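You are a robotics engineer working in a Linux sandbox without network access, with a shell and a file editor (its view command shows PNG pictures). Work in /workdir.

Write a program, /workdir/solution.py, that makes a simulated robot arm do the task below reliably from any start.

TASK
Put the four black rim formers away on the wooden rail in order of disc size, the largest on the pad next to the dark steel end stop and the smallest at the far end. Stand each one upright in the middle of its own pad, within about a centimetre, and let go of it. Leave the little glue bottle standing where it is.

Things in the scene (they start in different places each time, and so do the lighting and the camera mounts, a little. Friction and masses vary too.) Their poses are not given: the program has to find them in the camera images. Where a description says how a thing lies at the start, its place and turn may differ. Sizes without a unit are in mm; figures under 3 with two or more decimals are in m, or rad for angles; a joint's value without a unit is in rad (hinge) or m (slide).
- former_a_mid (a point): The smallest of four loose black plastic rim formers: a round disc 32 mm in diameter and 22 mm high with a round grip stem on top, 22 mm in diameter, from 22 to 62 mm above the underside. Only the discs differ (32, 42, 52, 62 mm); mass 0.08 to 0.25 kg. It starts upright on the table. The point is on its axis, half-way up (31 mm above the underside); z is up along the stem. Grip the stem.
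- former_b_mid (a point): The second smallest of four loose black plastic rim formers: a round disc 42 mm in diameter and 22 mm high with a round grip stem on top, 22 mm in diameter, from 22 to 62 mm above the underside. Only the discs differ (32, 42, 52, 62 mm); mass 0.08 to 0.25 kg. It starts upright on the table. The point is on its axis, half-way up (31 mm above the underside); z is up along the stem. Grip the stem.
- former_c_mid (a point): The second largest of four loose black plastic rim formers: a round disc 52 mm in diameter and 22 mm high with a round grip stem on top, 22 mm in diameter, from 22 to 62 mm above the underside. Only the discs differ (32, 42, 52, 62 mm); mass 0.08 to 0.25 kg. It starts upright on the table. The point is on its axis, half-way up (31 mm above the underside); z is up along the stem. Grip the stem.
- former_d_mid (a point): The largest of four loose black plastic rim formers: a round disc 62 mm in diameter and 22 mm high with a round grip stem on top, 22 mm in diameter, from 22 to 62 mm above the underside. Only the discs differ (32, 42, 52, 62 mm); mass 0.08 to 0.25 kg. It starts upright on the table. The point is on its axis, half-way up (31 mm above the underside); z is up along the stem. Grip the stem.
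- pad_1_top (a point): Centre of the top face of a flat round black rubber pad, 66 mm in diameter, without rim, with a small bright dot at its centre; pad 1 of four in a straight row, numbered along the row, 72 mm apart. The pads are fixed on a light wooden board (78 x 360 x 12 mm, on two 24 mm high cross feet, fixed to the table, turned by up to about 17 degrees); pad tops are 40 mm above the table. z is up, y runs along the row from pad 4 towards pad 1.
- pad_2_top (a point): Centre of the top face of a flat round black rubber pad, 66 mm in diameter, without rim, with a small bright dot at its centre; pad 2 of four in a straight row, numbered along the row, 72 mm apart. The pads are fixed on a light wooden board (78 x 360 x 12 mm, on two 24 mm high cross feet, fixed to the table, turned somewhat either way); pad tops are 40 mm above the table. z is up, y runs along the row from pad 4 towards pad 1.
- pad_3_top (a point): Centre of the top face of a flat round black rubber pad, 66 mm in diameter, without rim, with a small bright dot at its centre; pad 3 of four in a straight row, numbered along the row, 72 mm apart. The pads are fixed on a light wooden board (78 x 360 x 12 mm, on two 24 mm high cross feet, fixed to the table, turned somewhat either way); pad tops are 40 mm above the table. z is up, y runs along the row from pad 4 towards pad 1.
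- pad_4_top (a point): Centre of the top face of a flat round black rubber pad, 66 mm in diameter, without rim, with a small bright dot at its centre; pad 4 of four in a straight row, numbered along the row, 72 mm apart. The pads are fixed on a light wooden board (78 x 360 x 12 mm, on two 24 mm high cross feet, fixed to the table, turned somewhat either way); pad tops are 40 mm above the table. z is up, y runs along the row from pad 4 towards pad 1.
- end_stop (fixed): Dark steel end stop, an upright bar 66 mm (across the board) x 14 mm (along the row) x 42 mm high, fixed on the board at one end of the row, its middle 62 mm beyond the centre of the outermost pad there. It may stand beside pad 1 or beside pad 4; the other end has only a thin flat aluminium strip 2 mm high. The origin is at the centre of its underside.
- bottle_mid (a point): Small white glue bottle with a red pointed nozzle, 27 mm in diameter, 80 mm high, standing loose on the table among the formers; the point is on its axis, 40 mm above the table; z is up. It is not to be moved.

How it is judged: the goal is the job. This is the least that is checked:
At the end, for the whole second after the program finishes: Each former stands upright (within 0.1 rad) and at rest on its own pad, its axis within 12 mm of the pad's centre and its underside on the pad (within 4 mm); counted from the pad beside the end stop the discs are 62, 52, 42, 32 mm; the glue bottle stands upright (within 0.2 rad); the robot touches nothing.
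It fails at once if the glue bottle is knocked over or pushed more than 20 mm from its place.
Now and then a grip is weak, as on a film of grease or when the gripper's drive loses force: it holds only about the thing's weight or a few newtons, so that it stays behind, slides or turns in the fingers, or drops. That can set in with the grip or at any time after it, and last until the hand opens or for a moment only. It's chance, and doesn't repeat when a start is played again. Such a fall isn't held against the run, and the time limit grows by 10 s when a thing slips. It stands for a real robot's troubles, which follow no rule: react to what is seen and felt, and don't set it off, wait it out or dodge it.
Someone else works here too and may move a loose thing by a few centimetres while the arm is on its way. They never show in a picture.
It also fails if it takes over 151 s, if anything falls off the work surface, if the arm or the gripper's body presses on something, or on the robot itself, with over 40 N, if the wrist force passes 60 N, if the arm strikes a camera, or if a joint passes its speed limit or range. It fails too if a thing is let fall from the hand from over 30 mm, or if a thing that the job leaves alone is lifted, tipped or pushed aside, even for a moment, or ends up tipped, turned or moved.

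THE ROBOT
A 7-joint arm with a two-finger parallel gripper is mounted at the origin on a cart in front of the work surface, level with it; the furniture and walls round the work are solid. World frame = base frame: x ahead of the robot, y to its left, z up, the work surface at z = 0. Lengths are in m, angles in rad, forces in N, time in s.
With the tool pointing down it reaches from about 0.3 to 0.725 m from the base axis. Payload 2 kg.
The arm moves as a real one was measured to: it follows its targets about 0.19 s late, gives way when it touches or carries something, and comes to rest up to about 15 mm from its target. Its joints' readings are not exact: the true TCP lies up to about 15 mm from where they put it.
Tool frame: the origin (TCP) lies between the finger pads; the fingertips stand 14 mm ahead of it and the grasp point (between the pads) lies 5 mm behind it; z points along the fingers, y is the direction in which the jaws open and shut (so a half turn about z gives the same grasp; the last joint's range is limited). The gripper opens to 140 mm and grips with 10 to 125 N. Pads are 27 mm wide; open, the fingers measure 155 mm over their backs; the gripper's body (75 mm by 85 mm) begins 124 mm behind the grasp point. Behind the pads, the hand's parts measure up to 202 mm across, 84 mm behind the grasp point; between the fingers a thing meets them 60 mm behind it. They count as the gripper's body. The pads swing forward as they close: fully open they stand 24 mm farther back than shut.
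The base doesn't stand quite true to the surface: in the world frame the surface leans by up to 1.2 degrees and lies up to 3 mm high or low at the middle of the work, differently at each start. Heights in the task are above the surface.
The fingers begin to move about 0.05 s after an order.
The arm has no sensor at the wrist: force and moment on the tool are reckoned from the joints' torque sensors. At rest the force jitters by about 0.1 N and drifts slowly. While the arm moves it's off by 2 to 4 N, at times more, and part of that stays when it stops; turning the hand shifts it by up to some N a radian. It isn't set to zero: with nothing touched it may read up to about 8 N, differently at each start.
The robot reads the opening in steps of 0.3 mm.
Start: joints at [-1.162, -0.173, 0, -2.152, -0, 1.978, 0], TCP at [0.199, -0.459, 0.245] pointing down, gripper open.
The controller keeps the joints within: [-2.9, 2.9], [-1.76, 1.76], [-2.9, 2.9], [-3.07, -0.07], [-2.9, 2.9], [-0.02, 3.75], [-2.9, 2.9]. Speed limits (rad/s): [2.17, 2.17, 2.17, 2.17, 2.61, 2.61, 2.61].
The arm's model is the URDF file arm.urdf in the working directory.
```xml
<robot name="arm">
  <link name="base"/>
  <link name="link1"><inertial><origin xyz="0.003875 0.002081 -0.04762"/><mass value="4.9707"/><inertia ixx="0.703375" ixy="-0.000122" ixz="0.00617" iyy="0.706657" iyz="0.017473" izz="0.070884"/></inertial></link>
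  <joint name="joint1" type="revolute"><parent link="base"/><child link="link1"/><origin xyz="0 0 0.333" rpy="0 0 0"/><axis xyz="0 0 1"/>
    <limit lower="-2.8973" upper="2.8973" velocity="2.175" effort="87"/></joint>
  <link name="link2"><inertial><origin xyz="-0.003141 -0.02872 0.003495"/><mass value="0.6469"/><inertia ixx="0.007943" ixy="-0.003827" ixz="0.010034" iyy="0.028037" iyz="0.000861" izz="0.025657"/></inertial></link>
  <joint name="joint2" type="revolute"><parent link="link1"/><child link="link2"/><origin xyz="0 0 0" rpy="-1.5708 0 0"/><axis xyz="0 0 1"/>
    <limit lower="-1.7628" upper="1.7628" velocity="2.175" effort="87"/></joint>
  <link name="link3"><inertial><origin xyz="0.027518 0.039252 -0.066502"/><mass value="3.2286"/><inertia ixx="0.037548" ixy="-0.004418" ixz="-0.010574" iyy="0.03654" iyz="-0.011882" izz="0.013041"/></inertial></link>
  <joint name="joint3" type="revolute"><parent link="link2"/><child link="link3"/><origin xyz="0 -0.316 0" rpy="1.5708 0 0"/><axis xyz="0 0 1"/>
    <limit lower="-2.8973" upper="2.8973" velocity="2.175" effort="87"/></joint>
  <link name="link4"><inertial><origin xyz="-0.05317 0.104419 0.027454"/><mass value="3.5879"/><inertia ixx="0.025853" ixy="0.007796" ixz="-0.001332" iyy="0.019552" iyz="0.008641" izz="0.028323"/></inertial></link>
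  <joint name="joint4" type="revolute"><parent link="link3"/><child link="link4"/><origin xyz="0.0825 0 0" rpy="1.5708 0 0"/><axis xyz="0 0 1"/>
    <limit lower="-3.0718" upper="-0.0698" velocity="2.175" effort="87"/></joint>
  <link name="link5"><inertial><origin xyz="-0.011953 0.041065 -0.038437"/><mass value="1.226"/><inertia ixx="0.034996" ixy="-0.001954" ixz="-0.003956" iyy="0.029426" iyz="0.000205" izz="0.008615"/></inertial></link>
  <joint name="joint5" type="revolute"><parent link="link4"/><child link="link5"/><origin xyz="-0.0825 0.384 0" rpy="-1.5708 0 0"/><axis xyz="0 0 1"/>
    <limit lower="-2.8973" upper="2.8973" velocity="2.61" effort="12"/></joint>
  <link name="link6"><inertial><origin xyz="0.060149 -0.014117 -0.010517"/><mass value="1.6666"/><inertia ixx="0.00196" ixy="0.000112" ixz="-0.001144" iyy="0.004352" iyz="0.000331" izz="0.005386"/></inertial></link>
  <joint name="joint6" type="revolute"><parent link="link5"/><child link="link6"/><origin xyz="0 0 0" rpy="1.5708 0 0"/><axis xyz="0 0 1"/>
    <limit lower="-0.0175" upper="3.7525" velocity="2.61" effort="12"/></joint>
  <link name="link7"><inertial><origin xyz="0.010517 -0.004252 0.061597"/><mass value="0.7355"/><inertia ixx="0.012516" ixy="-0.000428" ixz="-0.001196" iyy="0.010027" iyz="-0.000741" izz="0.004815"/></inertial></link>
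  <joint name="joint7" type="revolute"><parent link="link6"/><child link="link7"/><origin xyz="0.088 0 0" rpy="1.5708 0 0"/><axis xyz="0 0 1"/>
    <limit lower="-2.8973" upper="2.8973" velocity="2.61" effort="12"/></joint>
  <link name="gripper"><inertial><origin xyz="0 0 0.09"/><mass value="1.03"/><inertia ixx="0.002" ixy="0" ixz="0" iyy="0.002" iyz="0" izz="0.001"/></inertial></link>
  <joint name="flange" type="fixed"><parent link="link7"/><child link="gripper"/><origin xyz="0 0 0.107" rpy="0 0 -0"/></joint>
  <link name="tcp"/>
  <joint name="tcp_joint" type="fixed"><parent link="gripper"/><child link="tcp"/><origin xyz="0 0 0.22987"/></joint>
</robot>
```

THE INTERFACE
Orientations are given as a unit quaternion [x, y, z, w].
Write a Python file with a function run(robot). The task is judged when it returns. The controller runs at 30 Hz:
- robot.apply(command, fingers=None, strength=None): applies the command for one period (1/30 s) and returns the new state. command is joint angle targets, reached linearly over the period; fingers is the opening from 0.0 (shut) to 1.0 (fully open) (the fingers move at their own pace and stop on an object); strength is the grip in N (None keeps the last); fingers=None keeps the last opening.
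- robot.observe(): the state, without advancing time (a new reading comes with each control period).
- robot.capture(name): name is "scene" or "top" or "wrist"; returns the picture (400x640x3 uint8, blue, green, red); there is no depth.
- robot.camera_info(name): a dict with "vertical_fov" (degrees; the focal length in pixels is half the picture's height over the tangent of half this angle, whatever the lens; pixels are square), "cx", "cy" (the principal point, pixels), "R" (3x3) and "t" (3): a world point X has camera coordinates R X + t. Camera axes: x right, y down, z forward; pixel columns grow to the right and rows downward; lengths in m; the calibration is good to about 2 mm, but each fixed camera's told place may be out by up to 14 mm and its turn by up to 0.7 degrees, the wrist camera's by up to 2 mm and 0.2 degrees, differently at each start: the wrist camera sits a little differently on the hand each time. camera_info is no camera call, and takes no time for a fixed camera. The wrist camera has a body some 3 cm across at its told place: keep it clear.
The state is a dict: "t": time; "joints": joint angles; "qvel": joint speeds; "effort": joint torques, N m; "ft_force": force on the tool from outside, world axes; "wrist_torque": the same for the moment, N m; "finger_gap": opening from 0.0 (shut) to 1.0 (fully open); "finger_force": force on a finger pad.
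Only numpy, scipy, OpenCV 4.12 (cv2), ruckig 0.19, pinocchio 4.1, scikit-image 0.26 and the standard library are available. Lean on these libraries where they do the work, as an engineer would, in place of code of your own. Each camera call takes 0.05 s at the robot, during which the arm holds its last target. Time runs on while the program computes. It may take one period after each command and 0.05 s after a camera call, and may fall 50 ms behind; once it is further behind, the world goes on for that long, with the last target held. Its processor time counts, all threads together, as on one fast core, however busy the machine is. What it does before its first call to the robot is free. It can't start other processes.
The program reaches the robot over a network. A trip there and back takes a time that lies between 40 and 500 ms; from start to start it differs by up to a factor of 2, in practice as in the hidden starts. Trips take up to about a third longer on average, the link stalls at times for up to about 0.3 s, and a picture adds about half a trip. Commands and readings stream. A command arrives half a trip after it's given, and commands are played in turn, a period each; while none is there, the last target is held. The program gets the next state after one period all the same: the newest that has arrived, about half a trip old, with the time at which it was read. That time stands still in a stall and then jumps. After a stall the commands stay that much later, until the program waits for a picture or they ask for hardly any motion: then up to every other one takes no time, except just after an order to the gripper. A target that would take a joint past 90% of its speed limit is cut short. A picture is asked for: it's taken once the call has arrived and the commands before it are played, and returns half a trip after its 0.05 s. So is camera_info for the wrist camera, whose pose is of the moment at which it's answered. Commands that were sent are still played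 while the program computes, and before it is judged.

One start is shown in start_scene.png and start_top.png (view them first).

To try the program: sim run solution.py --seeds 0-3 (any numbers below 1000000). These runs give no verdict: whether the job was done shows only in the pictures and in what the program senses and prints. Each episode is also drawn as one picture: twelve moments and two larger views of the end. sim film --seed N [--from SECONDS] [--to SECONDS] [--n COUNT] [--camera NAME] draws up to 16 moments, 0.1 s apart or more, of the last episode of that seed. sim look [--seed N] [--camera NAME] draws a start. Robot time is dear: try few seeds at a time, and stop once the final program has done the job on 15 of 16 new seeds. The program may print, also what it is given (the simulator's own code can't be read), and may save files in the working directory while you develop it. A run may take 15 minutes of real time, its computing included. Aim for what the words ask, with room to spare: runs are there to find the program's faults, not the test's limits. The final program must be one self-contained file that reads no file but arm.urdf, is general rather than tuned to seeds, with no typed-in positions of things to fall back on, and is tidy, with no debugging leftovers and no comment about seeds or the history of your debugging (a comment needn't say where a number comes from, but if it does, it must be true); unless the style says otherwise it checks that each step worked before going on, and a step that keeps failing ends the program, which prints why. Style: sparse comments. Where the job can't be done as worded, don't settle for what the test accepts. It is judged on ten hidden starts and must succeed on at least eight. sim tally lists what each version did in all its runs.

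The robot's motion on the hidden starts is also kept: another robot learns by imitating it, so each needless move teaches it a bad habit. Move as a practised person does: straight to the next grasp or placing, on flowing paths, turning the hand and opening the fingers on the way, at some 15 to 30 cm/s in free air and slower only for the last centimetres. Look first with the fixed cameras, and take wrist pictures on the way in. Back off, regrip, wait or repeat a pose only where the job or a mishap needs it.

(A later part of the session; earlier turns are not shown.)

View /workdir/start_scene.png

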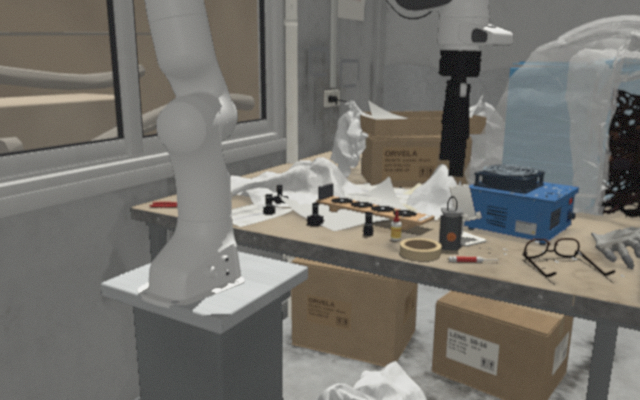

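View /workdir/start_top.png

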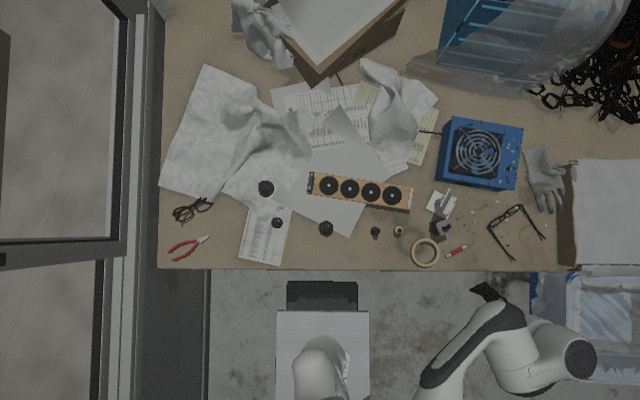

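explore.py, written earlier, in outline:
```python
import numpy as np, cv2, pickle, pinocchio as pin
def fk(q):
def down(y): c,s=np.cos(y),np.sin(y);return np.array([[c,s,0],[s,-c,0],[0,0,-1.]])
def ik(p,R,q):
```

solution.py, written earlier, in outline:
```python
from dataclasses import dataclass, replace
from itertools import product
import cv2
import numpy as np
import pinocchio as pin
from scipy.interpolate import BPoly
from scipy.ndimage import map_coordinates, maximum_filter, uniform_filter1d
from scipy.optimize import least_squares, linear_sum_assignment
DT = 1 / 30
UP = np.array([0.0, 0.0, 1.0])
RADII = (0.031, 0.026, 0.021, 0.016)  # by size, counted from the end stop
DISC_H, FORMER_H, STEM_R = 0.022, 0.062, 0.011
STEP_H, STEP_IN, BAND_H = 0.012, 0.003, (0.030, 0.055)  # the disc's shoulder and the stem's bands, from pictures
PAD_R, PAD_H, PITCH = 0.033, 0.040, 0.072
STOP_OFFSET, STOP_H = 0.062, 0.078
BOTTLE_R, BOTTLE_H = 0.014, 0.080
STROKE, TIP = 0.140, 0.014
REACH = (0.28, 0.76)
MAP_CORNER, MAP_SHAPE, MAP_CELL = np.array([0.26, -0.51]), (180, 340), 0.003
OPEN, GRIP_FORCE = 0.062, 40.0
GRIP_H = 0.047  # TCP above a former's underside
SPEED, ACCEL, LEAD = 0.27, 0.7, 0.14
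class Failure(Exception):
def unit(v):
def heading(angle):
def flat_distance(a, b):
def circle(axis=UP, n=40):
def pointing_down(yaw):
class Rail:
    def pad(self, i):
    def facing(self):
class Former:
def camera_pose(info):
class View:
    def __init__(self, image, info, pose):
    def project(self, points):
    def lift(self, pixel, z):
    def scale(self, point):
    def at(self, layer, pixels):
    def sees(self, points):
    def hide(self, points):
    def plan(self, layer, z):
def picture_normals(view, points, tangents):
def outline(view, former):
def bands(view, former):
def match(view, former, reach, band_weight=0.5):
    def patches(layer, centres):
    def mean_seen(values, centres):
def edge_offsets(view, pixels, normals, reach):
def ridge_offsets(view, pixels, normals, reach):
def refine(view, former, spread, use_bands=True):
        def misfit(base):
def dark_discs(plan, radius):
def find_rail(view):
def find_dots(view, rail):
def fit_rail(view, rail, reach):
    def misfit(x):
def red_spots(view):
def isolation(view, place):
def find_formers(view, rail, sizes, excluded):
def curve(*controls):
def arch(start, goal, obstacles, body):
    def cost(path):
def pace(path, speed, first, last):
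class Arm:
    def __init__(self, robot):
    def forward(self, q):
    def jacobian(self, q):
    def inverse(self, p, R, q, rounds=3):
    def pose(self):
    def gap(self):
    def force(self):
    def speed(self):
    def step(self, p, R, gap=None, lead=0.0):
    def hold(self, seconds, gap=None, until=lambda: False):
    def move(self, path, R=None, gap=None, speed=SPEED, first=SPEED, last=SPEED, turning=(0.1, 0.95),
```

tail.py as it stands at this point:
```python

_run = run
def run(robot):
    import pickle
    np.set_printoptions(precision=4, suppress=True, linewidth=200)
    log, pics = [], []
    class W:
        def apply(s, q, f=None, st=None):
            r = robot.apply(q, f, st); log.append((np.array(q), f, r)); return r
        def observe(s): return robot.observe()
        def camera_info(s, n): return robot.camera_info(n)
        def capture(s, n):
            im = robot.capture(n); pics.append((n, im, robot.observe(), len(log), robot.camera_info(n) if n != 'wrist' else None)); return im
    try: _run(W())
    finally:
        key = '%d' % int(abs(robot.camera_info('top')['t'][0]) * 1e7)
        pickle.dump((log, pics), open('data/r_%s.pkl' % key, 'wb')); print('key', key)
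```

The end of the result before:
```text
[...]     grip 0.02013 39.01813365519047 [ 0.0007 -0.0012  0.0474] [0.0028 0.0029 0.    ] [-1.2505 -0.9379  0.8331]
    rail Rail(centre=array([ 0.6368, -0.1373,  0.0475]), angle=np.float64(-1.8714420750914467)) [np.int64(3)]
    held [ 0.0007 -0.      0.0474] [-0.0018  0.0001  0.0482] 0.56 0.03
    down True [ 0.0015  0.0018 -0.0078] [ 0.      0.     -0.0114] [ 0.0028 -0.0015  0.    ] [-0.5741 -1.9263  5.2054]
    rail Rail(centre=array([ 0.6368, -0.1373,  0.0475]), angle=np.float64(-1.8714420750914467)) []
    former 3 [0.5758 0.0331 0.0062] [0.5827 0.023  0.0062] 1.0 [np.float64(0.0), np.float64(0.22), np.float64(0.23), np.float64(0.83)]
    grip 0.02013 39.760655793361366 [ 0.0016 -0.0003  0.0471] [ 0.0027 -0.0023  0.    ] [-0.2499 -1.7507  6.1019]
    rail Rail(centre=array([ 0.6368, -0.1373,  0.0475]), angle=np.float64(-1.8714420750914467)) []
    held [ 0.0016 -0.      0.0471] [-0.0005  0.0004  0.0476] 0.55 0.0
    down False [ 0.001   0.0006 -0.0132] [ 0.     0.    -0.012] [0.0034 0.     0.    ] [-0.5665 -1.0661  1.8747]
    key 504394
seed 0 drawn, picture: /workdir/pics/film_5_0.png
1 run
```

View /workdir/pics/film_5_0.png

```bash
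cd /workdir; cat > show.py <<'E'
import sys,pickle
from solution import *
from explore import fk
np.set_printoptions(precision=1,suppress=True,linewidth=200)
log,pics=pickle.load(open('data/r_%s.pkl'%sys.argv[1],'rb'))
ims=[cv2.putText((255*(p[1]/255)**.7).astype(np.uint8),'%.1f'%p[2]['t'],(5,20),0,.6,(0,255,0),2) for p in pics if p[0]=='wrist']
ims+=[ims[0]*0]*(-len(ims)%3)
cv2.imwrite('m.png',np.vstack([np.hstack(ims[i:i+3]) for i in range(0,len(ims),3)]))
if len(sys.argv)>2:
  for i,(q,f,s) in enumerate(log):
    if float(sys.argv[2])<s['t']<float(sys.argv[3]) and (i%int(sys.argv[4])==0 or f is not None):
        T=fk(s['joints']);print('%.2f'%s['t'],fk(q).translation*1e3,T.translation*1e3,T.rotation[:2,2]*1e3,s['ft_force'],'%.1f %.1f'%(s['finger_gap']*140,s['finger_force']),f if f is not None else '')
E
python show.py 504394 0 20 3
```

View /workdir/m.png

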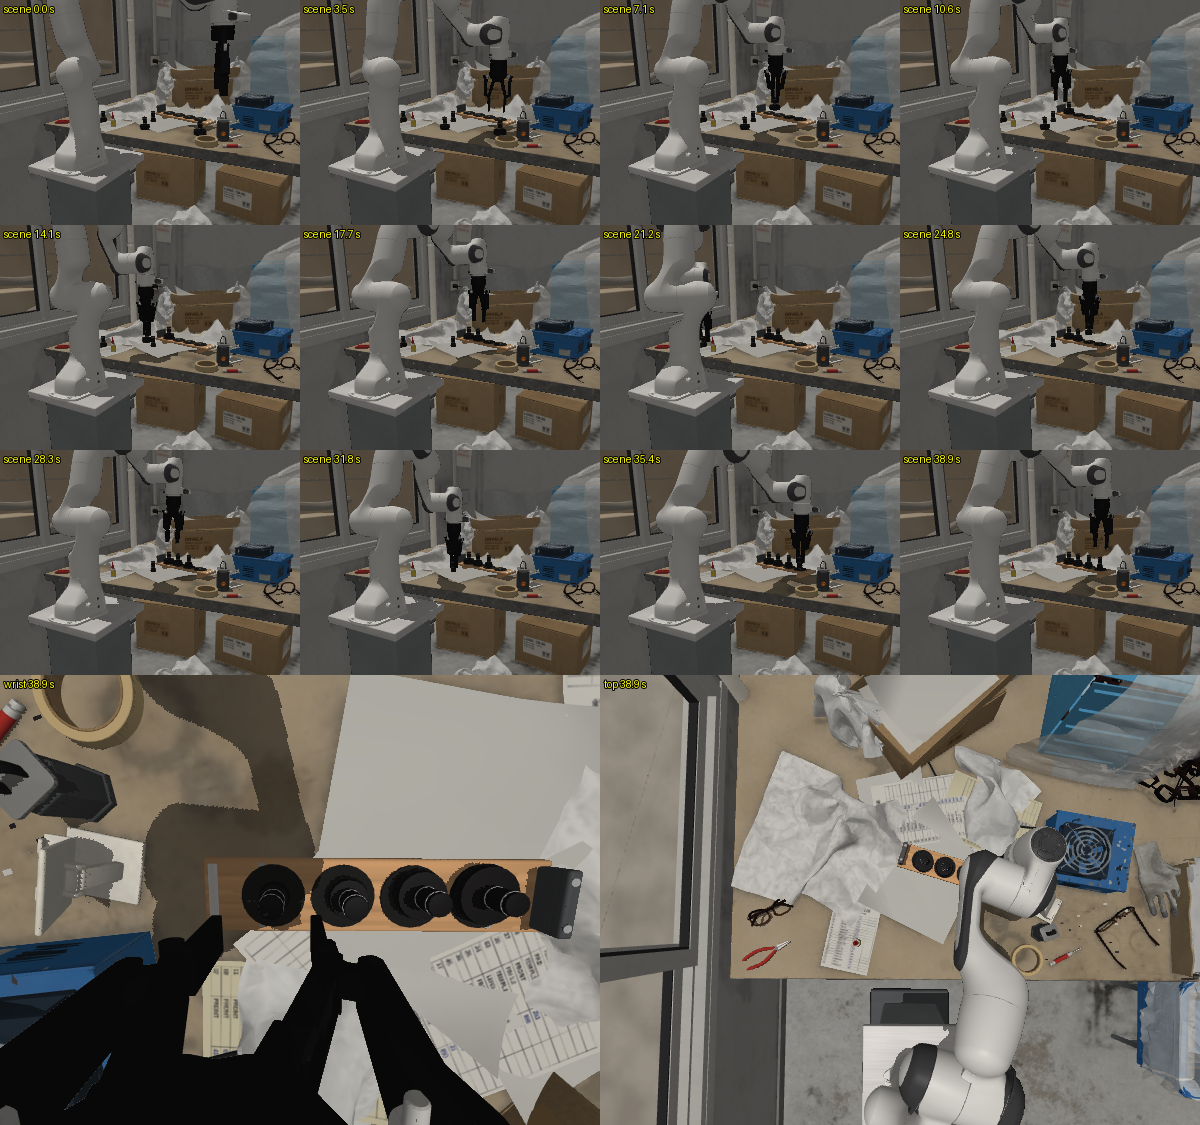

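```text
0.53 [ 198.9 -459.   246.1] [ 198.9 -459.1  245.6] [ 0.4 -0.9] [ 2.2  1.8 -3.2] 139.9 0.0 0.44285714285714284
0.62 [ 199.9 -458.4  250.5] [ 198.9 -459.1  245.6] [ 0.4 -0.9] [ 2.2  1.8 -3.2] 139.9 0.0 
0.72 [ 212.2 -450.4  249.8] [ 198.9 -459.1  245.6] [ 0.4 -0.9] [ 2.2  1.8 -3.5] 132.0 0.0 
0.83 [ 227.9 -440.2  245.7] [ 198.9 -459.1  245.6] [ 0.4 -0.9] [ 2.2  1.9 -3.2] 103.0 0.0 
0.93 [ 243.9 -429.8  241.6] [ 199.7 -458.7  245.6] [ 0.1 -1. ] [ 1.6  1.3 -3.4] 78.2 0.0 
1.02 [ 257.6 -420.8  238. ] [ 203.2 -457.2  245.6] [-0.9 -1.4] [ 1.   1.1 -3.3] 62.0 0.0 
1.12 [ 271.2 -412.   234.3] [ 212.5 -452.9  245.5] [-2.9 -2.2] [-0.3  0.7 -4. ] 62.0 0.0 
1.23 [ 284.8 -403.1  230.6] [ 229.5 -442.9  243.9] [-7.5 -0.9] [ 1.8  0.6 -3.5] 62.0 0.0 
1.32 [ 298.4 -394.3  226.9] [ 244.8 -432.   241.1] [-12.9   2.3] [ 0.3  1.6 -2.6] 62.0 0.0 
1.43 [ 312.  -385.4  223. ] [ 262.  -419.1  237.1] [-17.8   4. ] [ 0.5  2.8 -3.7] 62.0 0.0 
1.53 [ 325.5 -376.6  219.1] [ 275.  -409.7  233.7] [-19.7   2.8] [-0.6  2.  -3.1] 62.0 0.0 
1.62 [ 339.1 -367.8  215.2] [ 286.4 -401.3  230.9] [-20.3   0.9] [ 0.3  2.5 -3.8] 62.0 0.0 
1.73 [ 352.6 -359.   211.1] [ 299.3 -391.9  227.9] [-20.2  -1.6] [-0.9  2.6 -4.8] 62.0 0.0 
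1.82 [ 366.1 -350.2  207. ] [ 311.5 -383.3  225. ] [-19.7  -3.6] [ 0.1  1.7 -4.7] 62.0 0.0 
1.93 [ 379.6 -341.4  202.7] [ 326.  -373.4  221.2] [-18.8  -5.2] [-0.4  2.2 -5. ] 62.0 0.0 
2.02 [ 393.1 -332.6  198.3] [ 339.3 -364.5  217.3] [-17.8  -5.9] [-2.1  3.5 -5.5] 62.0 0.0 
2.12 [ 406.5 -323.9  193.8] [ 351.4 -356.2  213.2] [-16.7  -6.2] [-4.5  1.9 -5.5] 62.0 0.0 
2.23 [ 419.8 -315.2  189.1] [ 365.3 -346.1  207.8] [-15.3  -6.2] [-6.2  1.7 -4.7] 62.0 0.0 
2.33 [ 433.2 -306.5  184.1] [ 379.  -335.7  202.1] [-13.9  -6.1] [-5.9  1.2 -4.4] 62.0 0.0 
2.43 [ 446.4 -297.9  178.7] [ 391.3 -325.9  196.7] [-12.4  -5.8] [-7.   0.5 -3.9] 62.0 0.0 
2.52 [ 459.4 -289.5  172.7] [ 402.7 -317.   192.1] [-11.   -5.2] [-6.5 -0.9 -3.9] 62.0 0.0 
2.62 [ 472.1 -281.2  165.8] [ 414.5 -308.4  187.9] [-9.3 -4.4] [-6.2 -0.5 -3.6] 62.0 0.0 
2.73 [ 484.1 -273.3  157.2] [ 429.8 -297.8  182.4] [-6.9 -2.9] [-7.9 -2.2 -4.9] 62.0 0.0 
2.83 [ 493.7 -267.1  145.3] [ 442.9 -288.9  177.3] [-4.9 -1. ] [-8.5 -2.4 -3.2] 62.0 0.0 
2.92 [ 495.5 -265.9  129.8] [ 454.9 -280.7  171.8] [-3.2  1.1] [-7.5 -2.5 -3.7] 62.0 0.0 
3.03 [ 491.5 -268.6  119.8] [ 468.6 -271.4  164.1] [-1.   4.1] [-7.1 -2.1 -3.8] 62.0 0.0 
3.13 [ 490.5 -269.2  120.8] [ 480.1 -263.5  154.7] [1.3 6.9] [-6.6 -3.7 -3.6] 62.0 0.0 
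3.23 [ 490.5 -269.2  124.3] [ 487.8 -258.2  143.3] [ 2.7 10. ] [-7.2 -3.  -1.6] 62.0 0.0 
3.33 [ 490.5 -269.2  125. ] [ 491.3 -257.3  129.1] [ 0.4 15. ] [-7.5 -1.9 -2.8] 62.0 0.0 
3.42 [ 490.5 -269.2  125. ] [ 490.2 -260.1  120.9] [-3.8 18.4] [-8.5 -2.8 -3.8] 62.0 0.0 
3.87 [ 490.  -270.   124.4] [ 489.1 -264.8  119.7] [-5.1 15.4] [-10.1  -2.2  -4.2] 62.0 0.0 
3.98 [ 486.6 -275.7  119.5] [ 489.3 -264.4  119.7] [-5.2 15.3] [-10.2  -2.3  -4.1] 62.0 0.0 
4.07 [ 480.1 -288.   109.8] [ 489.3 -264.5  119.7] [-5.2 15.2] [-10.3  -2.   -4. ] 62.0 0.0 
4.17 [ 476.9 -293.3   97.8] [ 488.7 -265.6  119.6] [-5.5 14.8] [-9.4 -1.1 -4.1] 62.0 0.0 
4.28 [ 479.7 -288.5   81.1] [ 486.8 -269.9  119.4] [-5.  13.4] [-7.6 -0.2 -3.6] 62.0 0.0 
4.37 [ 480.1 -288.    69.4] [ 483.3 -278.4  116.7] [-3.  10.4] [-9.1 -1.7 -4.6] 62.0 0.0 
4.47 [ 479.7 -289.    63.3] [ 479.3 -287.   108.3] [-1.2  7.4] [-8.4 -3.6 -2.3] 62.0 0.0 
4.56 [ 480.  -288.7   58.8] [ 478.1 -288.8   95.5] [-0.8  7.4] [-8.5 -3.4 -2.1] 62.0 0.0 
4.67 [ 480.4 -288.4   55.5] [ 477.8 -287.    77.6] [-3.8 10.3] [-9.5 -2.4 -3.5] 62.0 0.0 
4.77 [ 480.8 -288.5   52.2] [ 477.9 -285.9   67. ] [-6.5 12.7] [-8.9 -3.1 -3.6] 62.0 0.0 
4.87 [ 481.2 -288.7   49.3] [ 478.5 -285.5   60.1] [-7.5 13.9] [-9.1 -3.5 -3.4] 62.0 0.0 
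4.97 [ 481.4 -289.    50.1] [ 479.3 -285.4   56.5] [-7.  13.9] [-9.5 -2.8 -3.6] 62.0 0.0 
5.08 [ 481.5 -289.2   51.3] [ 480.2 -285.4   54.4] [-5.9 13.3] [-9.3 -3.2 -3. ] 62.0 0.0 
5.17 [ 481.5 -289.2   51.3] [ 480.6 -285.4   52.6] [-5.4 12.9] [-9.9 -3.5 -3. ] 62.0 0.0 0.0
5.27 [ 481.5 -289.2   51.3] [ 480.5 -285.5   51.8] [-6. 13.] [-9.7 -3.6 -2.7] 62.0 0.0 
5.38 [ 481.5 -289.2   51.3] [ 480.4 -285.7   51.8] [-6.  12.6] [-9.7 -3.1 -2.9] 54.1 0.0 
5.46 [ 481.5 -289.2   51.3] [ 480.3 -285.8   51.8] [-6.2 12.4] [-9.6 -3.4 -2.8] 33.3 0.0 
5.57 [ 481.4 -289.    51.9] [ 481.  -286.1   52.3] [-4.7 11.2] [-8.9 -3.7 -4.9] 19.8 38.9 
5.67 [ 481.1 -288.6   56.7] [ 480.9 -286.    52.2] [-5. 11.] [-9.7 -3.  -2.7] 19.8 39.1 
5.76 [ 480.9 -288.3   71.4] [ 480.9 -286.    52.2] [-5.1 10.9] [-9.6 -3.1 -2.9] 19.8 39.1 
5.86 [ 481.  -287.5   92.9] [ 480.9 -286.    52.2] [-5.3 10.7] [-9.6 -3.1 -3. ] 19.8 39.1 
5.97 [ 484.4 -282.2  112.1] [ 481.  -286.1   52.4] [-5.  10.3] [-9.7 -3.4 -5.8] 19.8 38.9 
6.08 [ 492.9 -269.4  121.3] [ 482.2 -286.8   56.1] [-1.5  7.8] [-9.4 -2.1 -9.3] 19.8 38.9 
6.17 [ 506.2 -249.7  127.6] [ 483.1 -287.    66.9] [-1.4  7.2] [-8.4 -2.4 -9.6] 19.8 38.9 
6.28 [ 523.6 -224.1  131.7] [ 486.4 -285.4   87.4] [0.5 5.2] [-8.4 -3.8 -8.4] 19.8 39.0 
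6.36 [ 540.1 -199.9  133.5] [ 491.4 -280.2  103.1] [4.8 2. ] [-8.5 -4.7 -5.9] 19.8 39.0 
6.47 [ 555.4 -177.5  134.7] [ 502.2 -264.1  117.7] [9.8 0.2] [-10.5  -5.5  -4.6] 19.8 39.0 
6.58 [ 570.6 -155.1  135.6] [ 518.4 -237.2  125.3] [13.   1.7] [-8.9 -4.1 -5.4] 19.8 39.0 
6.67 [ 585.9 -132.8  136.2] [ 534.2 -207.6  129.2] [15.3  3.9] [-9.2 -1.6 -5.5] 19.8 38.9 
6.76 [ 601.1 -110.5  136.5] [ 546.4 -183.8  131.5] [16.6  6.1] [-10.1  -1.7  -6.2] 19.8 38.9 
6.88 [616.4 -88.2 136.6] [ 562.5 -154.6  133.5] [17.7  9.2] [-9.5 -0.4 -6.2] 19.8 38.9 
6.97 [631.6 -65.9 136.4] [ 576.1 -132.5  134.5] [18.1 12.1] [-9.5 -1.6 -4.8] 19.8 38.9 
7.07 [646.8 -43.8 135.8] [ 588.8 -112.9  135. ] [18.1 14.9] [-9.4 -2.  -6.3] 19.8 38.9 
7.16 [658.9 -26.  134.6] [601.8 -93.  135.2] [17.7 17.6] [-7.9 -1.5 -4.1] 19.8 39.0 
7.27 [665.5 -16.4 133. ] [617.3 -69.2 135.2] [16.8 19.5] [-6.2 -0.  -5.9] 19.8 39.0 
7.38 [667.9 -12.9 130.3] [632.7 -45.1 134.9] [15.7 20.8] [-6.7 -1.4 -5.3] 19.8 39.0 
7.47 [665.6 -16.2 125.2] [645.6 -24.8 133.7] [14.8 22.1] [-4.4 -1.  -6.2] 19.8 39.0 
7.56 [663.8 -18.9 126.9] [654.  -12.  131.8] [14.  23.4] [-4.4  1.9 -4.7] 19.8 39.0 
7.67 [663.8 -18.9 127.8] [660.7  -3.7 127.9] [12.6 24.4] [-3.8  2.7 -5.1] 19.8 39.0 
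7.77 [663.8 -18.9 127.8] [661.7  -5.2 123.1] [ 7.7 22.8] [-3.2  3.8 -5.8] 19.8 39.0 
8.15 [664.  -19.4 127.7] [661.8 -17.9 121.1] [ 5.8 15.2] [-4.2  2.8 -5.8] 19.8 38.9 
8.23 [665.9 -23.1 126.4] [662.  -17.4 121.2] [ 6. 15.] [-4.5  2.1 -5.5] 19.8 38.9 
8.34 [669.7 -30.7 124.1] [662.  -16.7 121.2] [ 6.  14.9] [-4.7  1.6 -5. ] 19.8 38.9 
8.44 [672.6 -36.3 121.7] [662.  -17.1 121.3] [ 6.1 14.2] [-4.8  2.  -5.1] 19.8 38.9 
8.54 [673.  -37.2 114.1] [662.5 -19.9 121.4] [ 6.8 12.5] [-4.7  3.4 -5.1] 19.8 38.9 
8.65 [672.  -35.1 107. ] [664.6 -26.1 121. ] [8.5 9. ] [-5.6  2.2 -4.7] 19.8 38.9 
8.73 [672.2 -35.1 101. ] [666.4 -31.6 119.5] [8.6 6. ] [-4.9  2.  -4.2] 19.8 38.9 
8.85 [673.2 -35.3  96. ] [665.9 -35.7 113.7] [1.4 4.2] [-4.7  1.4 -3.6] 19.8 39.0 
8.94 [674.6 -35.   92.8] [663.9 -35.5 107.4] [-7.9  4.9] [-5.9  0.8 -3.7] 19.8 39.0 
9.05 [676.3 -34.7  90.7] [663.3 -34.9 100.2] [-13.5   5.5] [-7.  -0.6 -4.3] 19.8 39.0 
9.14 [678.  -34.6  89. ] [663.6 -34.6  95.1] [-15.3   5.9] [-17.9  -1.2  18.5] 19.8 41.4 
9.21 [678.  -34.6  91.6] [664.4 -34.7  95.6] [-13.9   5.8] [-6.7 -0.7 -3.4] 19.8 38.9 0.44285714285714284
9.24 [678.  -34.6  91.6] [664.8 -34.6  95.3] [-13.2   5.8] [-11.3  -0.8   4.9] 19.8 39.8 
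9.35 [678.  -34.6  91.6] [665.  -34.6  95.4] [-12.9   5.7] [-10.7  -0.6   2.1] 19.8 39.4 
9.44 [678.  -34.6  91.6] [665.8 -34.5  95. ] [-12.1   5.6] [-8.2 -0.4 -2.2] 33.7 0.0 
9.45 [677.5 -34.6  92.1] [665.9 -34.4  94.9] [-12.1   5.7] [-7.9 -0.6 -2.3] 36.0 0.0 0.44285714285714284
9.53 [676.7 -34.6  94.2] [667.1 -34.1  93.7] [-11.7   5.6] [-7.  -0.9 -2.6] 56.8 0.0 
9.63 [675.7 -34.5 105.8] [668.1 -33.8  92.4] [-12.    5.3] [-7.6 -1.  -2.5] 62.0 0.0 
9.74 [674.8 -34.5 123.9] [668.6 -33.8  91.6] [-12.3   4.9] [-7.5 -1.6 -2.4] 62.0 0.0 
9.83 [670.9 -33.8 135.4] [668.9 -34.   91.8] [-11.8   4.5] [-7.4 -1.5 -2.6] 62.0 0.0 
9.94 [653.7 -30.5 137.7] [671.8 -34.2  94.5] [-5.8  3.9] [-7.9 -1.7 -3.8] 62.0 0.0 
10.04 [629.3 -25.8 139. ] [675.8 -34.5 102.5] [1.8 3.1] [-7.9 -0.8 -5.8] 62.0 0.0 
10.13 [599.1 -19.9 139.9] [677.3 -34.6 114.2] [5.9 2.3] [-3.9  1.1 -4. ] 62.0 0.0 
10.24 [569.6 -14.1 140.2] [674.9 -33.7 127. ] [11.4  1.4] [-3.4 -0.2 -3.8] 62.0 0.0 
10.33 [542.8  -8.9 140.2] [664.3 -31.1 132.7] [7.9 0.8] [-1.9 -0.7 -2.7] 62.0 0.0 
10.44 [516.1  -3.7 140. ] [640.2 -26.1 134.5] [-7.6  0.1] [-3.4  1.  -3.9] 62.0 0.0 
10.54 [489.8   1.5 139.4] [613.5 -20.6 134.7] [-16.8  -1.2] [-4.5  0.5 -3.9] 62.0 0.0 
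10.64 [469.1   5.6 138.2] [584.7 -15.1 135. ] [-23.   -2.9] [-2.9 -1.  -3.3] 62.0 0.0 
10.74 [458.2   7.7 136.4] [555.7 -10.  135.5] [-27.2  -4.9] [-4.3  1.2 -2.9] 62.0 0.0 
10.85 [454.3   8.4 133.3] [524.5  -5.1 135.6] [-30.7  -7. ] [-5.   1.4 -2.1] 62.0 0.0 
10.95 [459.1   7.5 127.7] [497.9  -1.3 135.3] [-32.3  -9. ] [-4.6  1.2 -5.2] 62.0 0.0 
11.05 [461.5   7.  130. ] [477.    1.5 134.6] [-30.8 -10.6] [-4.8  0.7 -4.8] 62.0 0.0 
11.15 [461.5   7.  130.8] [464.    2.7 133.4] [-26.3 -11.5] [-6.7  0.2 -4.8] 62.0 0.0 
11.25 [461.5   7.  130.8] [459.2   2.8 130.8] [-20.1 -11.7] [-7.1 -0.2 -5. ] 62.0 0.0 
11.63 [461.1   6.7 129.8] [459.8   2.8 129.4] [-15.5 -11.6] [-7.3  0.2 -5.2] 62.0 0.0 
11.73 [458.1   4.2 122.6] [459.8   2.8 129.4] [-15.4 -11.6] [-7.1  0.2 -5.3] 62.0 0.0 
11.84 [452.7   0.6 107.4] [459.8   2.7 129.4] [-15.3 -11.5] [-7.2  0.2 -5.4] 62.0 0.0 
11.93 [454.9   2.6  88.5] [460.    2.4 129.3] [-14.6 -11.4] [-6.6  0.7 -4.9] 62.0 0.0 
12.04 [455.5   3.   75.2] [459.3   1.1 126.1] [-10.7 -10.8] [-6.2  0.5 -4. ] 62.0 0.0 
12.12 [454.8   3.4  67.3] [457.1  -0.5 118.4] [-6.8 -9.9] [-5.6  0.3 -2.7] 62.0 0.0 
12.22 [454.6   4.   62.1] [454.8  -1.2 103.9] [-3.4 -9. ] [-5.9  0.8 -3.3] 62.0 0.0 
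12.32 [454.7   4.7  58.2] [452.9  -0.9  87.8] [-5.2 -8.3] [-7.2  3.  -3. ] 62.0 0.0 
12.44 [455.3   5.2  55. ] [451.5  -0.7  72.7] [-10.2  -7.5] [-6.4  1.9 -3.5] 62.0 0.0 
12.52 [456.1   5.8  51.5] [451.4  -0.6  66.3] [-12.5  -7.2] [-4.9  1.4 -3.3] 62.0 0.0 
12.63 [456.8   6.3  50.2] [452.2  -0.3  60.6] [-13.2  -6.9] [-5.4  1.6 -2.7] 62.0 0.0 
12.73 [457.3   6.7  51.9] [453.    0.3  57.8] [-12.2  -6.7] [-5.4  1.5 -2.5] 62.0 0.0 
12.83 [457.5   6.9  52.3] [453.8   0.9  55.5] [-11.   -6.5] [-4.5  1.7 -2.3] 62.0 0.0 
12.90 [457.5   6.9  52.3] [454.1   1.3  54. ] [-10.8  -6.5] [-4.7  1.2 -2.4] 62.0 0.0 0.0
12.93 [457.5   6.9  52.3] [454.1   1.4  53.6] [-11.   -6.4] [-4.5  1.  -2.5] 62.0 0.0 
13.04 [457.5   6.9  52.3] [453.9   1.9  52.7] [-11.9  -6.4] [-4.3  0.5 -2.3] 62.0 0.0 
13.12 [457.5   6.9  52.3] [453.9   2.2  52.7] [-11.8  -6.4] [-4.2  0.6 -2.2] 52.1 0.0 
13.22 [457.5   6.9  52.3] [453.9   2.3  52.7] [-11.8  -6.4] [-4.2  0.4 -2.2] 27.1 0.0 
13.32 [457.1   6.2  53.4] [454.8   2.5  53.2] [-9.4 -6.4] [-5.7 -0.4 -4.4] 19.8 39.0 
13.43 [456.7   5.3  61.6] [454.8   2.5  53.1] [-9.7 -6.4] [-5.6 -0.3 -1.4] 19.8 39.3 
13.53 [456.4   4.7  79. ] [454.8   2.5  53.1] [-9.7 -6.4] [-5.5 -0.3 -1.5] 19.8 39.3 
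13.64 [456.9   3.7 102.4] [454.8   2.4  53.1] [-9.7 -6.4] [-5.4  0.1 -2.1] 19.8 39.2 
13.72 [462.5   0.2 122.9] [455.1   2.3  53.6] [-8.6 -6.4] [-5.4  0.3 -5.6] 19.8 39.0 
13.84 [475.4  -7.2 132.5] [456.    1.6  60.1] [-8.8 -6.7] [-5.6  0.6 -8. ] 19.8 39.0 
13.93 [495.8 -18.5 138.8] [457.3   0.7  74.2] [-12.   -7.2] [-7.6  0.8 -8.3] 19.8 39.0 
14.03 [522.9 -33.4 142.5] [461.8  -1.   94.3] [-8.6 -7.6] [-7.   2.4 -7.4] 19.8 39.0 
14.12 [548.8 -47.5 143.6] [470.   -4.1 114.3] [ 2.  -7.4] [-7.6  2.2 -5.5] 19.8 39.0 
14.22 [572.7 -60.5 144. ] [483.9 -11.  132.1] [14.9 -6.4] [-8.7  3.1 -5.1] 19.8 39.0 
14.34 [596.4 -73.4 144.1] [505.  -24.2 145.4] [25.9 -6.6] [-8.1  1.6 -5.5] 19.8 39.0 
14.44 [620.1 -86.2 143.7] [527.3 -39.3 151.1] [30.5 -9. ] [-6.7  0.6 -5.5] 19.8 39.0 
14.53 [639.6 -96.7 142.6] [548.8 -53.7 152.1] [ 29.9 -12.3] [-7.5  0.7 -4.4] 19.8 39.0 
14.64 [ 650.3 -102.6  140.9] [574.1 -69.7 150.3] [ 25.7 -16.7] [-6.7  0.3 -7.1] 19.8 39.0 
14.72 [ 654.5 -104.8  138. ] [593.4 -81.1 148.3] [ 21.9 -20. ] [-7.2  1.4 -6.4] 19.8 39.0 
14.83 [ 651.2 -103.1  132.3] [616.7 -94.4 145.2] [ 17.8 -23.7] [-5.4  0.3 -4.9] 19.8 39.0 
14.94 [ 648.  -101.5  133.8] [ 634.5 -104.4  140.7] [ 14.1 -26.1] [-4.7  0.7 -5.6] 19.8 39.0 
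15.03 [ 647.9 -101.5  134.9] [ 643.8 -109.3  135.8] [ 11.2 -27.3] [-5.6  0.5 -4.6] 19.8 39.0 
15.13 [ 647.9 -101.5  134.9] [ 646.9 -110.4  129.5] [  5.9 -27.4] [-6.6 -0.  -4.1] 19.8 39.0 
15.49 [ 647.9 -101.3  134.4] [ 647.6 -105.8  126.7] [  3.  -24.4] [-7.2 -1.4 -4.9] 19.8 39.0 
15.61 [647.6 -99.6 130.4] [ 647.7 -105.9  126.7] [  3.2 -24.3] [-7.  -1.5 -5.1] 19.8 39.0 
15.69 [647.4 -97.9 122. ] [ 647.7 -106.1  126.7] [  3.2 -24.2] [-6.6 -1.2 -5.2] 19.8 39.0 
15.82 [647.6 -97.6 115.4] [ 647.7 -105.9  126.7] [  3.3 -23.8] [-6.6 -1.3 -5.4] 19.8 39.0 
15.91 [647.6 -96.4 109.4] [ 647.8 -104.8  126.4] [  2.9 -22.9] [-7.  -0.9 -4.7] 19.8 39.0 
16.01 [647.5 -95.5 103.4] [ 647.2 -103.   123.9] [ -0.8 -21.5] [-6.3  0.2 -3.5] 19.8 39.0 
16.11 [647.7 -94.8  97.7] [ 645.4 -101.5  118.6] [ -8.8 -19.8] [-6.1  0.6 -3.5] 19.8 39.0 
16.21 [648.3 -94.5  93.6] [ 644.3 -100.3  112. ] [-14.2 -18.4] [-5.9  0.4 -3.9] 19.8 39.0 
16.31 [649.  -94.4  91.2] [644.  -99.3 105.1] [-16.2 -17.7] [-6.9  0.5 -3.2] 19.8 39.0 
16.40 [649.7 -94.5  89.4] [644.1 -98.6  99.2] [-17.1 -17.1] [-7.6  0.3 -3.6] 19.8 39.0 
16.51 [650.5 -94.7  87.8] [644.3 -98.   93.5] [-17.9 -16.6] [-5.5  1.3 -4.5] 19.8 39.0 
16.61 [650.7 -94.8  89.5] [644.8 -98.3  92.7] [-16.7 -16.4] [-6.7  1.2  0.1] 19.8 39.5 0.44285714285714284
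16.71 [650.7 -94.8  89.5] [644.8 -98.3  92.7] [-16.6 -16.1] [-7.1  1.3 -1.2] 19.8 39.3 
16.81 [650.7 -94.8  89.5] [644.8 -98.3  92.7] [-16.6 -15.9] [-7.1  1.3 -1.3] 19.8 39.3 
16.88 [650.5 -95.1  90. ] [645.  -98.3  92.5] [-16.1 -15.8] [-5.8  1.1 -2.9] 27.7 0.0 0.44285714285714284
16.90 [650.3 -95.4  90.6] [645.3 -98.3  92.4] [-15.5 -15.8] [-5.5  0.9 -3.1] 34.0 0.0 
17.02 [649.7 -96.2  98.7] [645.9 -98.1  91.5] [-14.3 -15.6] [-5.9  0.3 -3.1] 61.0 0.0 
17.10 [649.3 -96.9 116.2] [646.  -97.9  91.1] [-14.1 -15.4] [-5.8  0.6 -2.8] 62.0 0.0 
17.20 [648.9 -97.3 139.9] [646.  -97.9  91. ] [-14.1 -15.2] [-5.8  0.6 -2.8] 62.0 0.0 
17.31 [647.5 -95.  166. ] [646.1 -98.4  91.1] [-13.8 -15.1] [-6.2  0.7 -3.6] 62.0 0.0 
17.40 [643.3 -86.  180.6] [648.  -99.5  93.9] [ -8.6 -15.8] [-6.2 -0.  -6.4] 62.0 0.0 
17.51 [636.8 -71.1 187.1] [ 650.9 -100.8  106. ] [ -2.4 -16.5] [-6.2 -2.8 -9.2] 62.0 0.0 
17.61 [627.  -48.5 191. ] [ 652.  -101.2  127.4] [ -0.7 -16.4] [-6.9 -0.  -9.6] 62.0 0.0 
17.70 [614.8 -20.1 190.9] [652.2 -99.1 151.3] [  3.7 -15.6] [-6.6  0.4 -5.8] 62.0 0.0 
17.81 [603.4   6.7 188.4] [650.1 -91.  174.4] [ 10.7 -12.3] [-6.7  0.4 -4. ] 62.0 0.0 
17.92 [592.9  31.5 185.2] [646.7 -74.9 187.8] [14.2 -7.9] [-4.5 -1.2 -3.9] 62.0 0.0 
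18.01 [582.4  56.1 181.7] [640.8 -53.  191.1] [12.  -3.8] [-3.1 -2.  -2.1] 62.0 0.0 
18.11 [572.   80.7 177.9] [628.8 -22.4 189.3] [-1.2  0.6] [-4.1 -0.7 -3.1] 62.0 0.0 
18.20 [561.6 105.2 173.8] [616.7   6.7 185.9] [-11.9   2.8] [-6.1 -1.4 -5.1] 62.0 0.0 
18.31 [551.2 129.7 169.4] [603.3  37.8 181.7] [-17.3   3.5] [-4.6 -2.1 -4.6] 62.0 0.0 
18.42 [540.9 154.2 164.8] [590.4  65.1 177.5] [-19.6   3.2] [-5.5 -2.2 -2.9] 62.0 0.0 
18.51 [530.5 178.7 160. ] [579.8  86.9 174. ] [-20.3   2.7] [-4.4 -1.7 -2. ] 62.0 0.0 
18.62 [520.2 203.1 155. ] [567.4 112.5 169.6] [-20.6   1.9] [-5.9 -0.7 -4.3] 62.0 0.0 
18.71 [509.9 227.5 149.7] [557.  134.7 165.7] [-20.6   1.3] [-6.  -0.9 -4.1] 62.0 0.0 
18.81 [499.7 251.8 144.2] [545.7 159.2 161.1] [-20.5   0.8] [-4.8  0.1 -4. ] 62.0 0.0 
18.89 [490.2 274.2 138.7] [536.2 179.7 157.1] [-20.5   0.6] [-2.9 -2.8 -3.4] 62.0 0.0 
19.00 [484.2 288.4 134.3] [523.8 206.3 151.8] [-20.5   0.7] [-4.4 -2.2 -4.4] 62.0 0.0 
19.12 [481.7 294.4 130.9] [510.  234.3 146.6] [-19.8   1.2] [-3.9  0.4 -3.1] 62.0 0.0 
19.19 [482.1 293.5 127.1] [500.8 251.7 144. ] [-18.7   1.7] [-6.5  1.  -4.4] 62.0 0.0 
19.32 [484.2 288.4 127.1] [486.7 277.5 140. ] [-17.1   2.8] [-6.7  0.7 -4.5] 62.0 0.0 
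19.39 [484.3 288.2 128.9] [480.6 288.7 137.6] [-16.8   3.3] [-6.9 -0.  -5.2] 62.0 0.0 
19.51 [484.3 288.2 128.9] [476.  297.3 133.6] [-17.    3.8] [-5.7  1.3 -3.7] 62.0 0.0 
19.59 [484.3 288.2 128.9] [476.6 296.2 130.6] [-17.1   3.2] [-5.1  3.2 -3.3] 62.0 0.0
```

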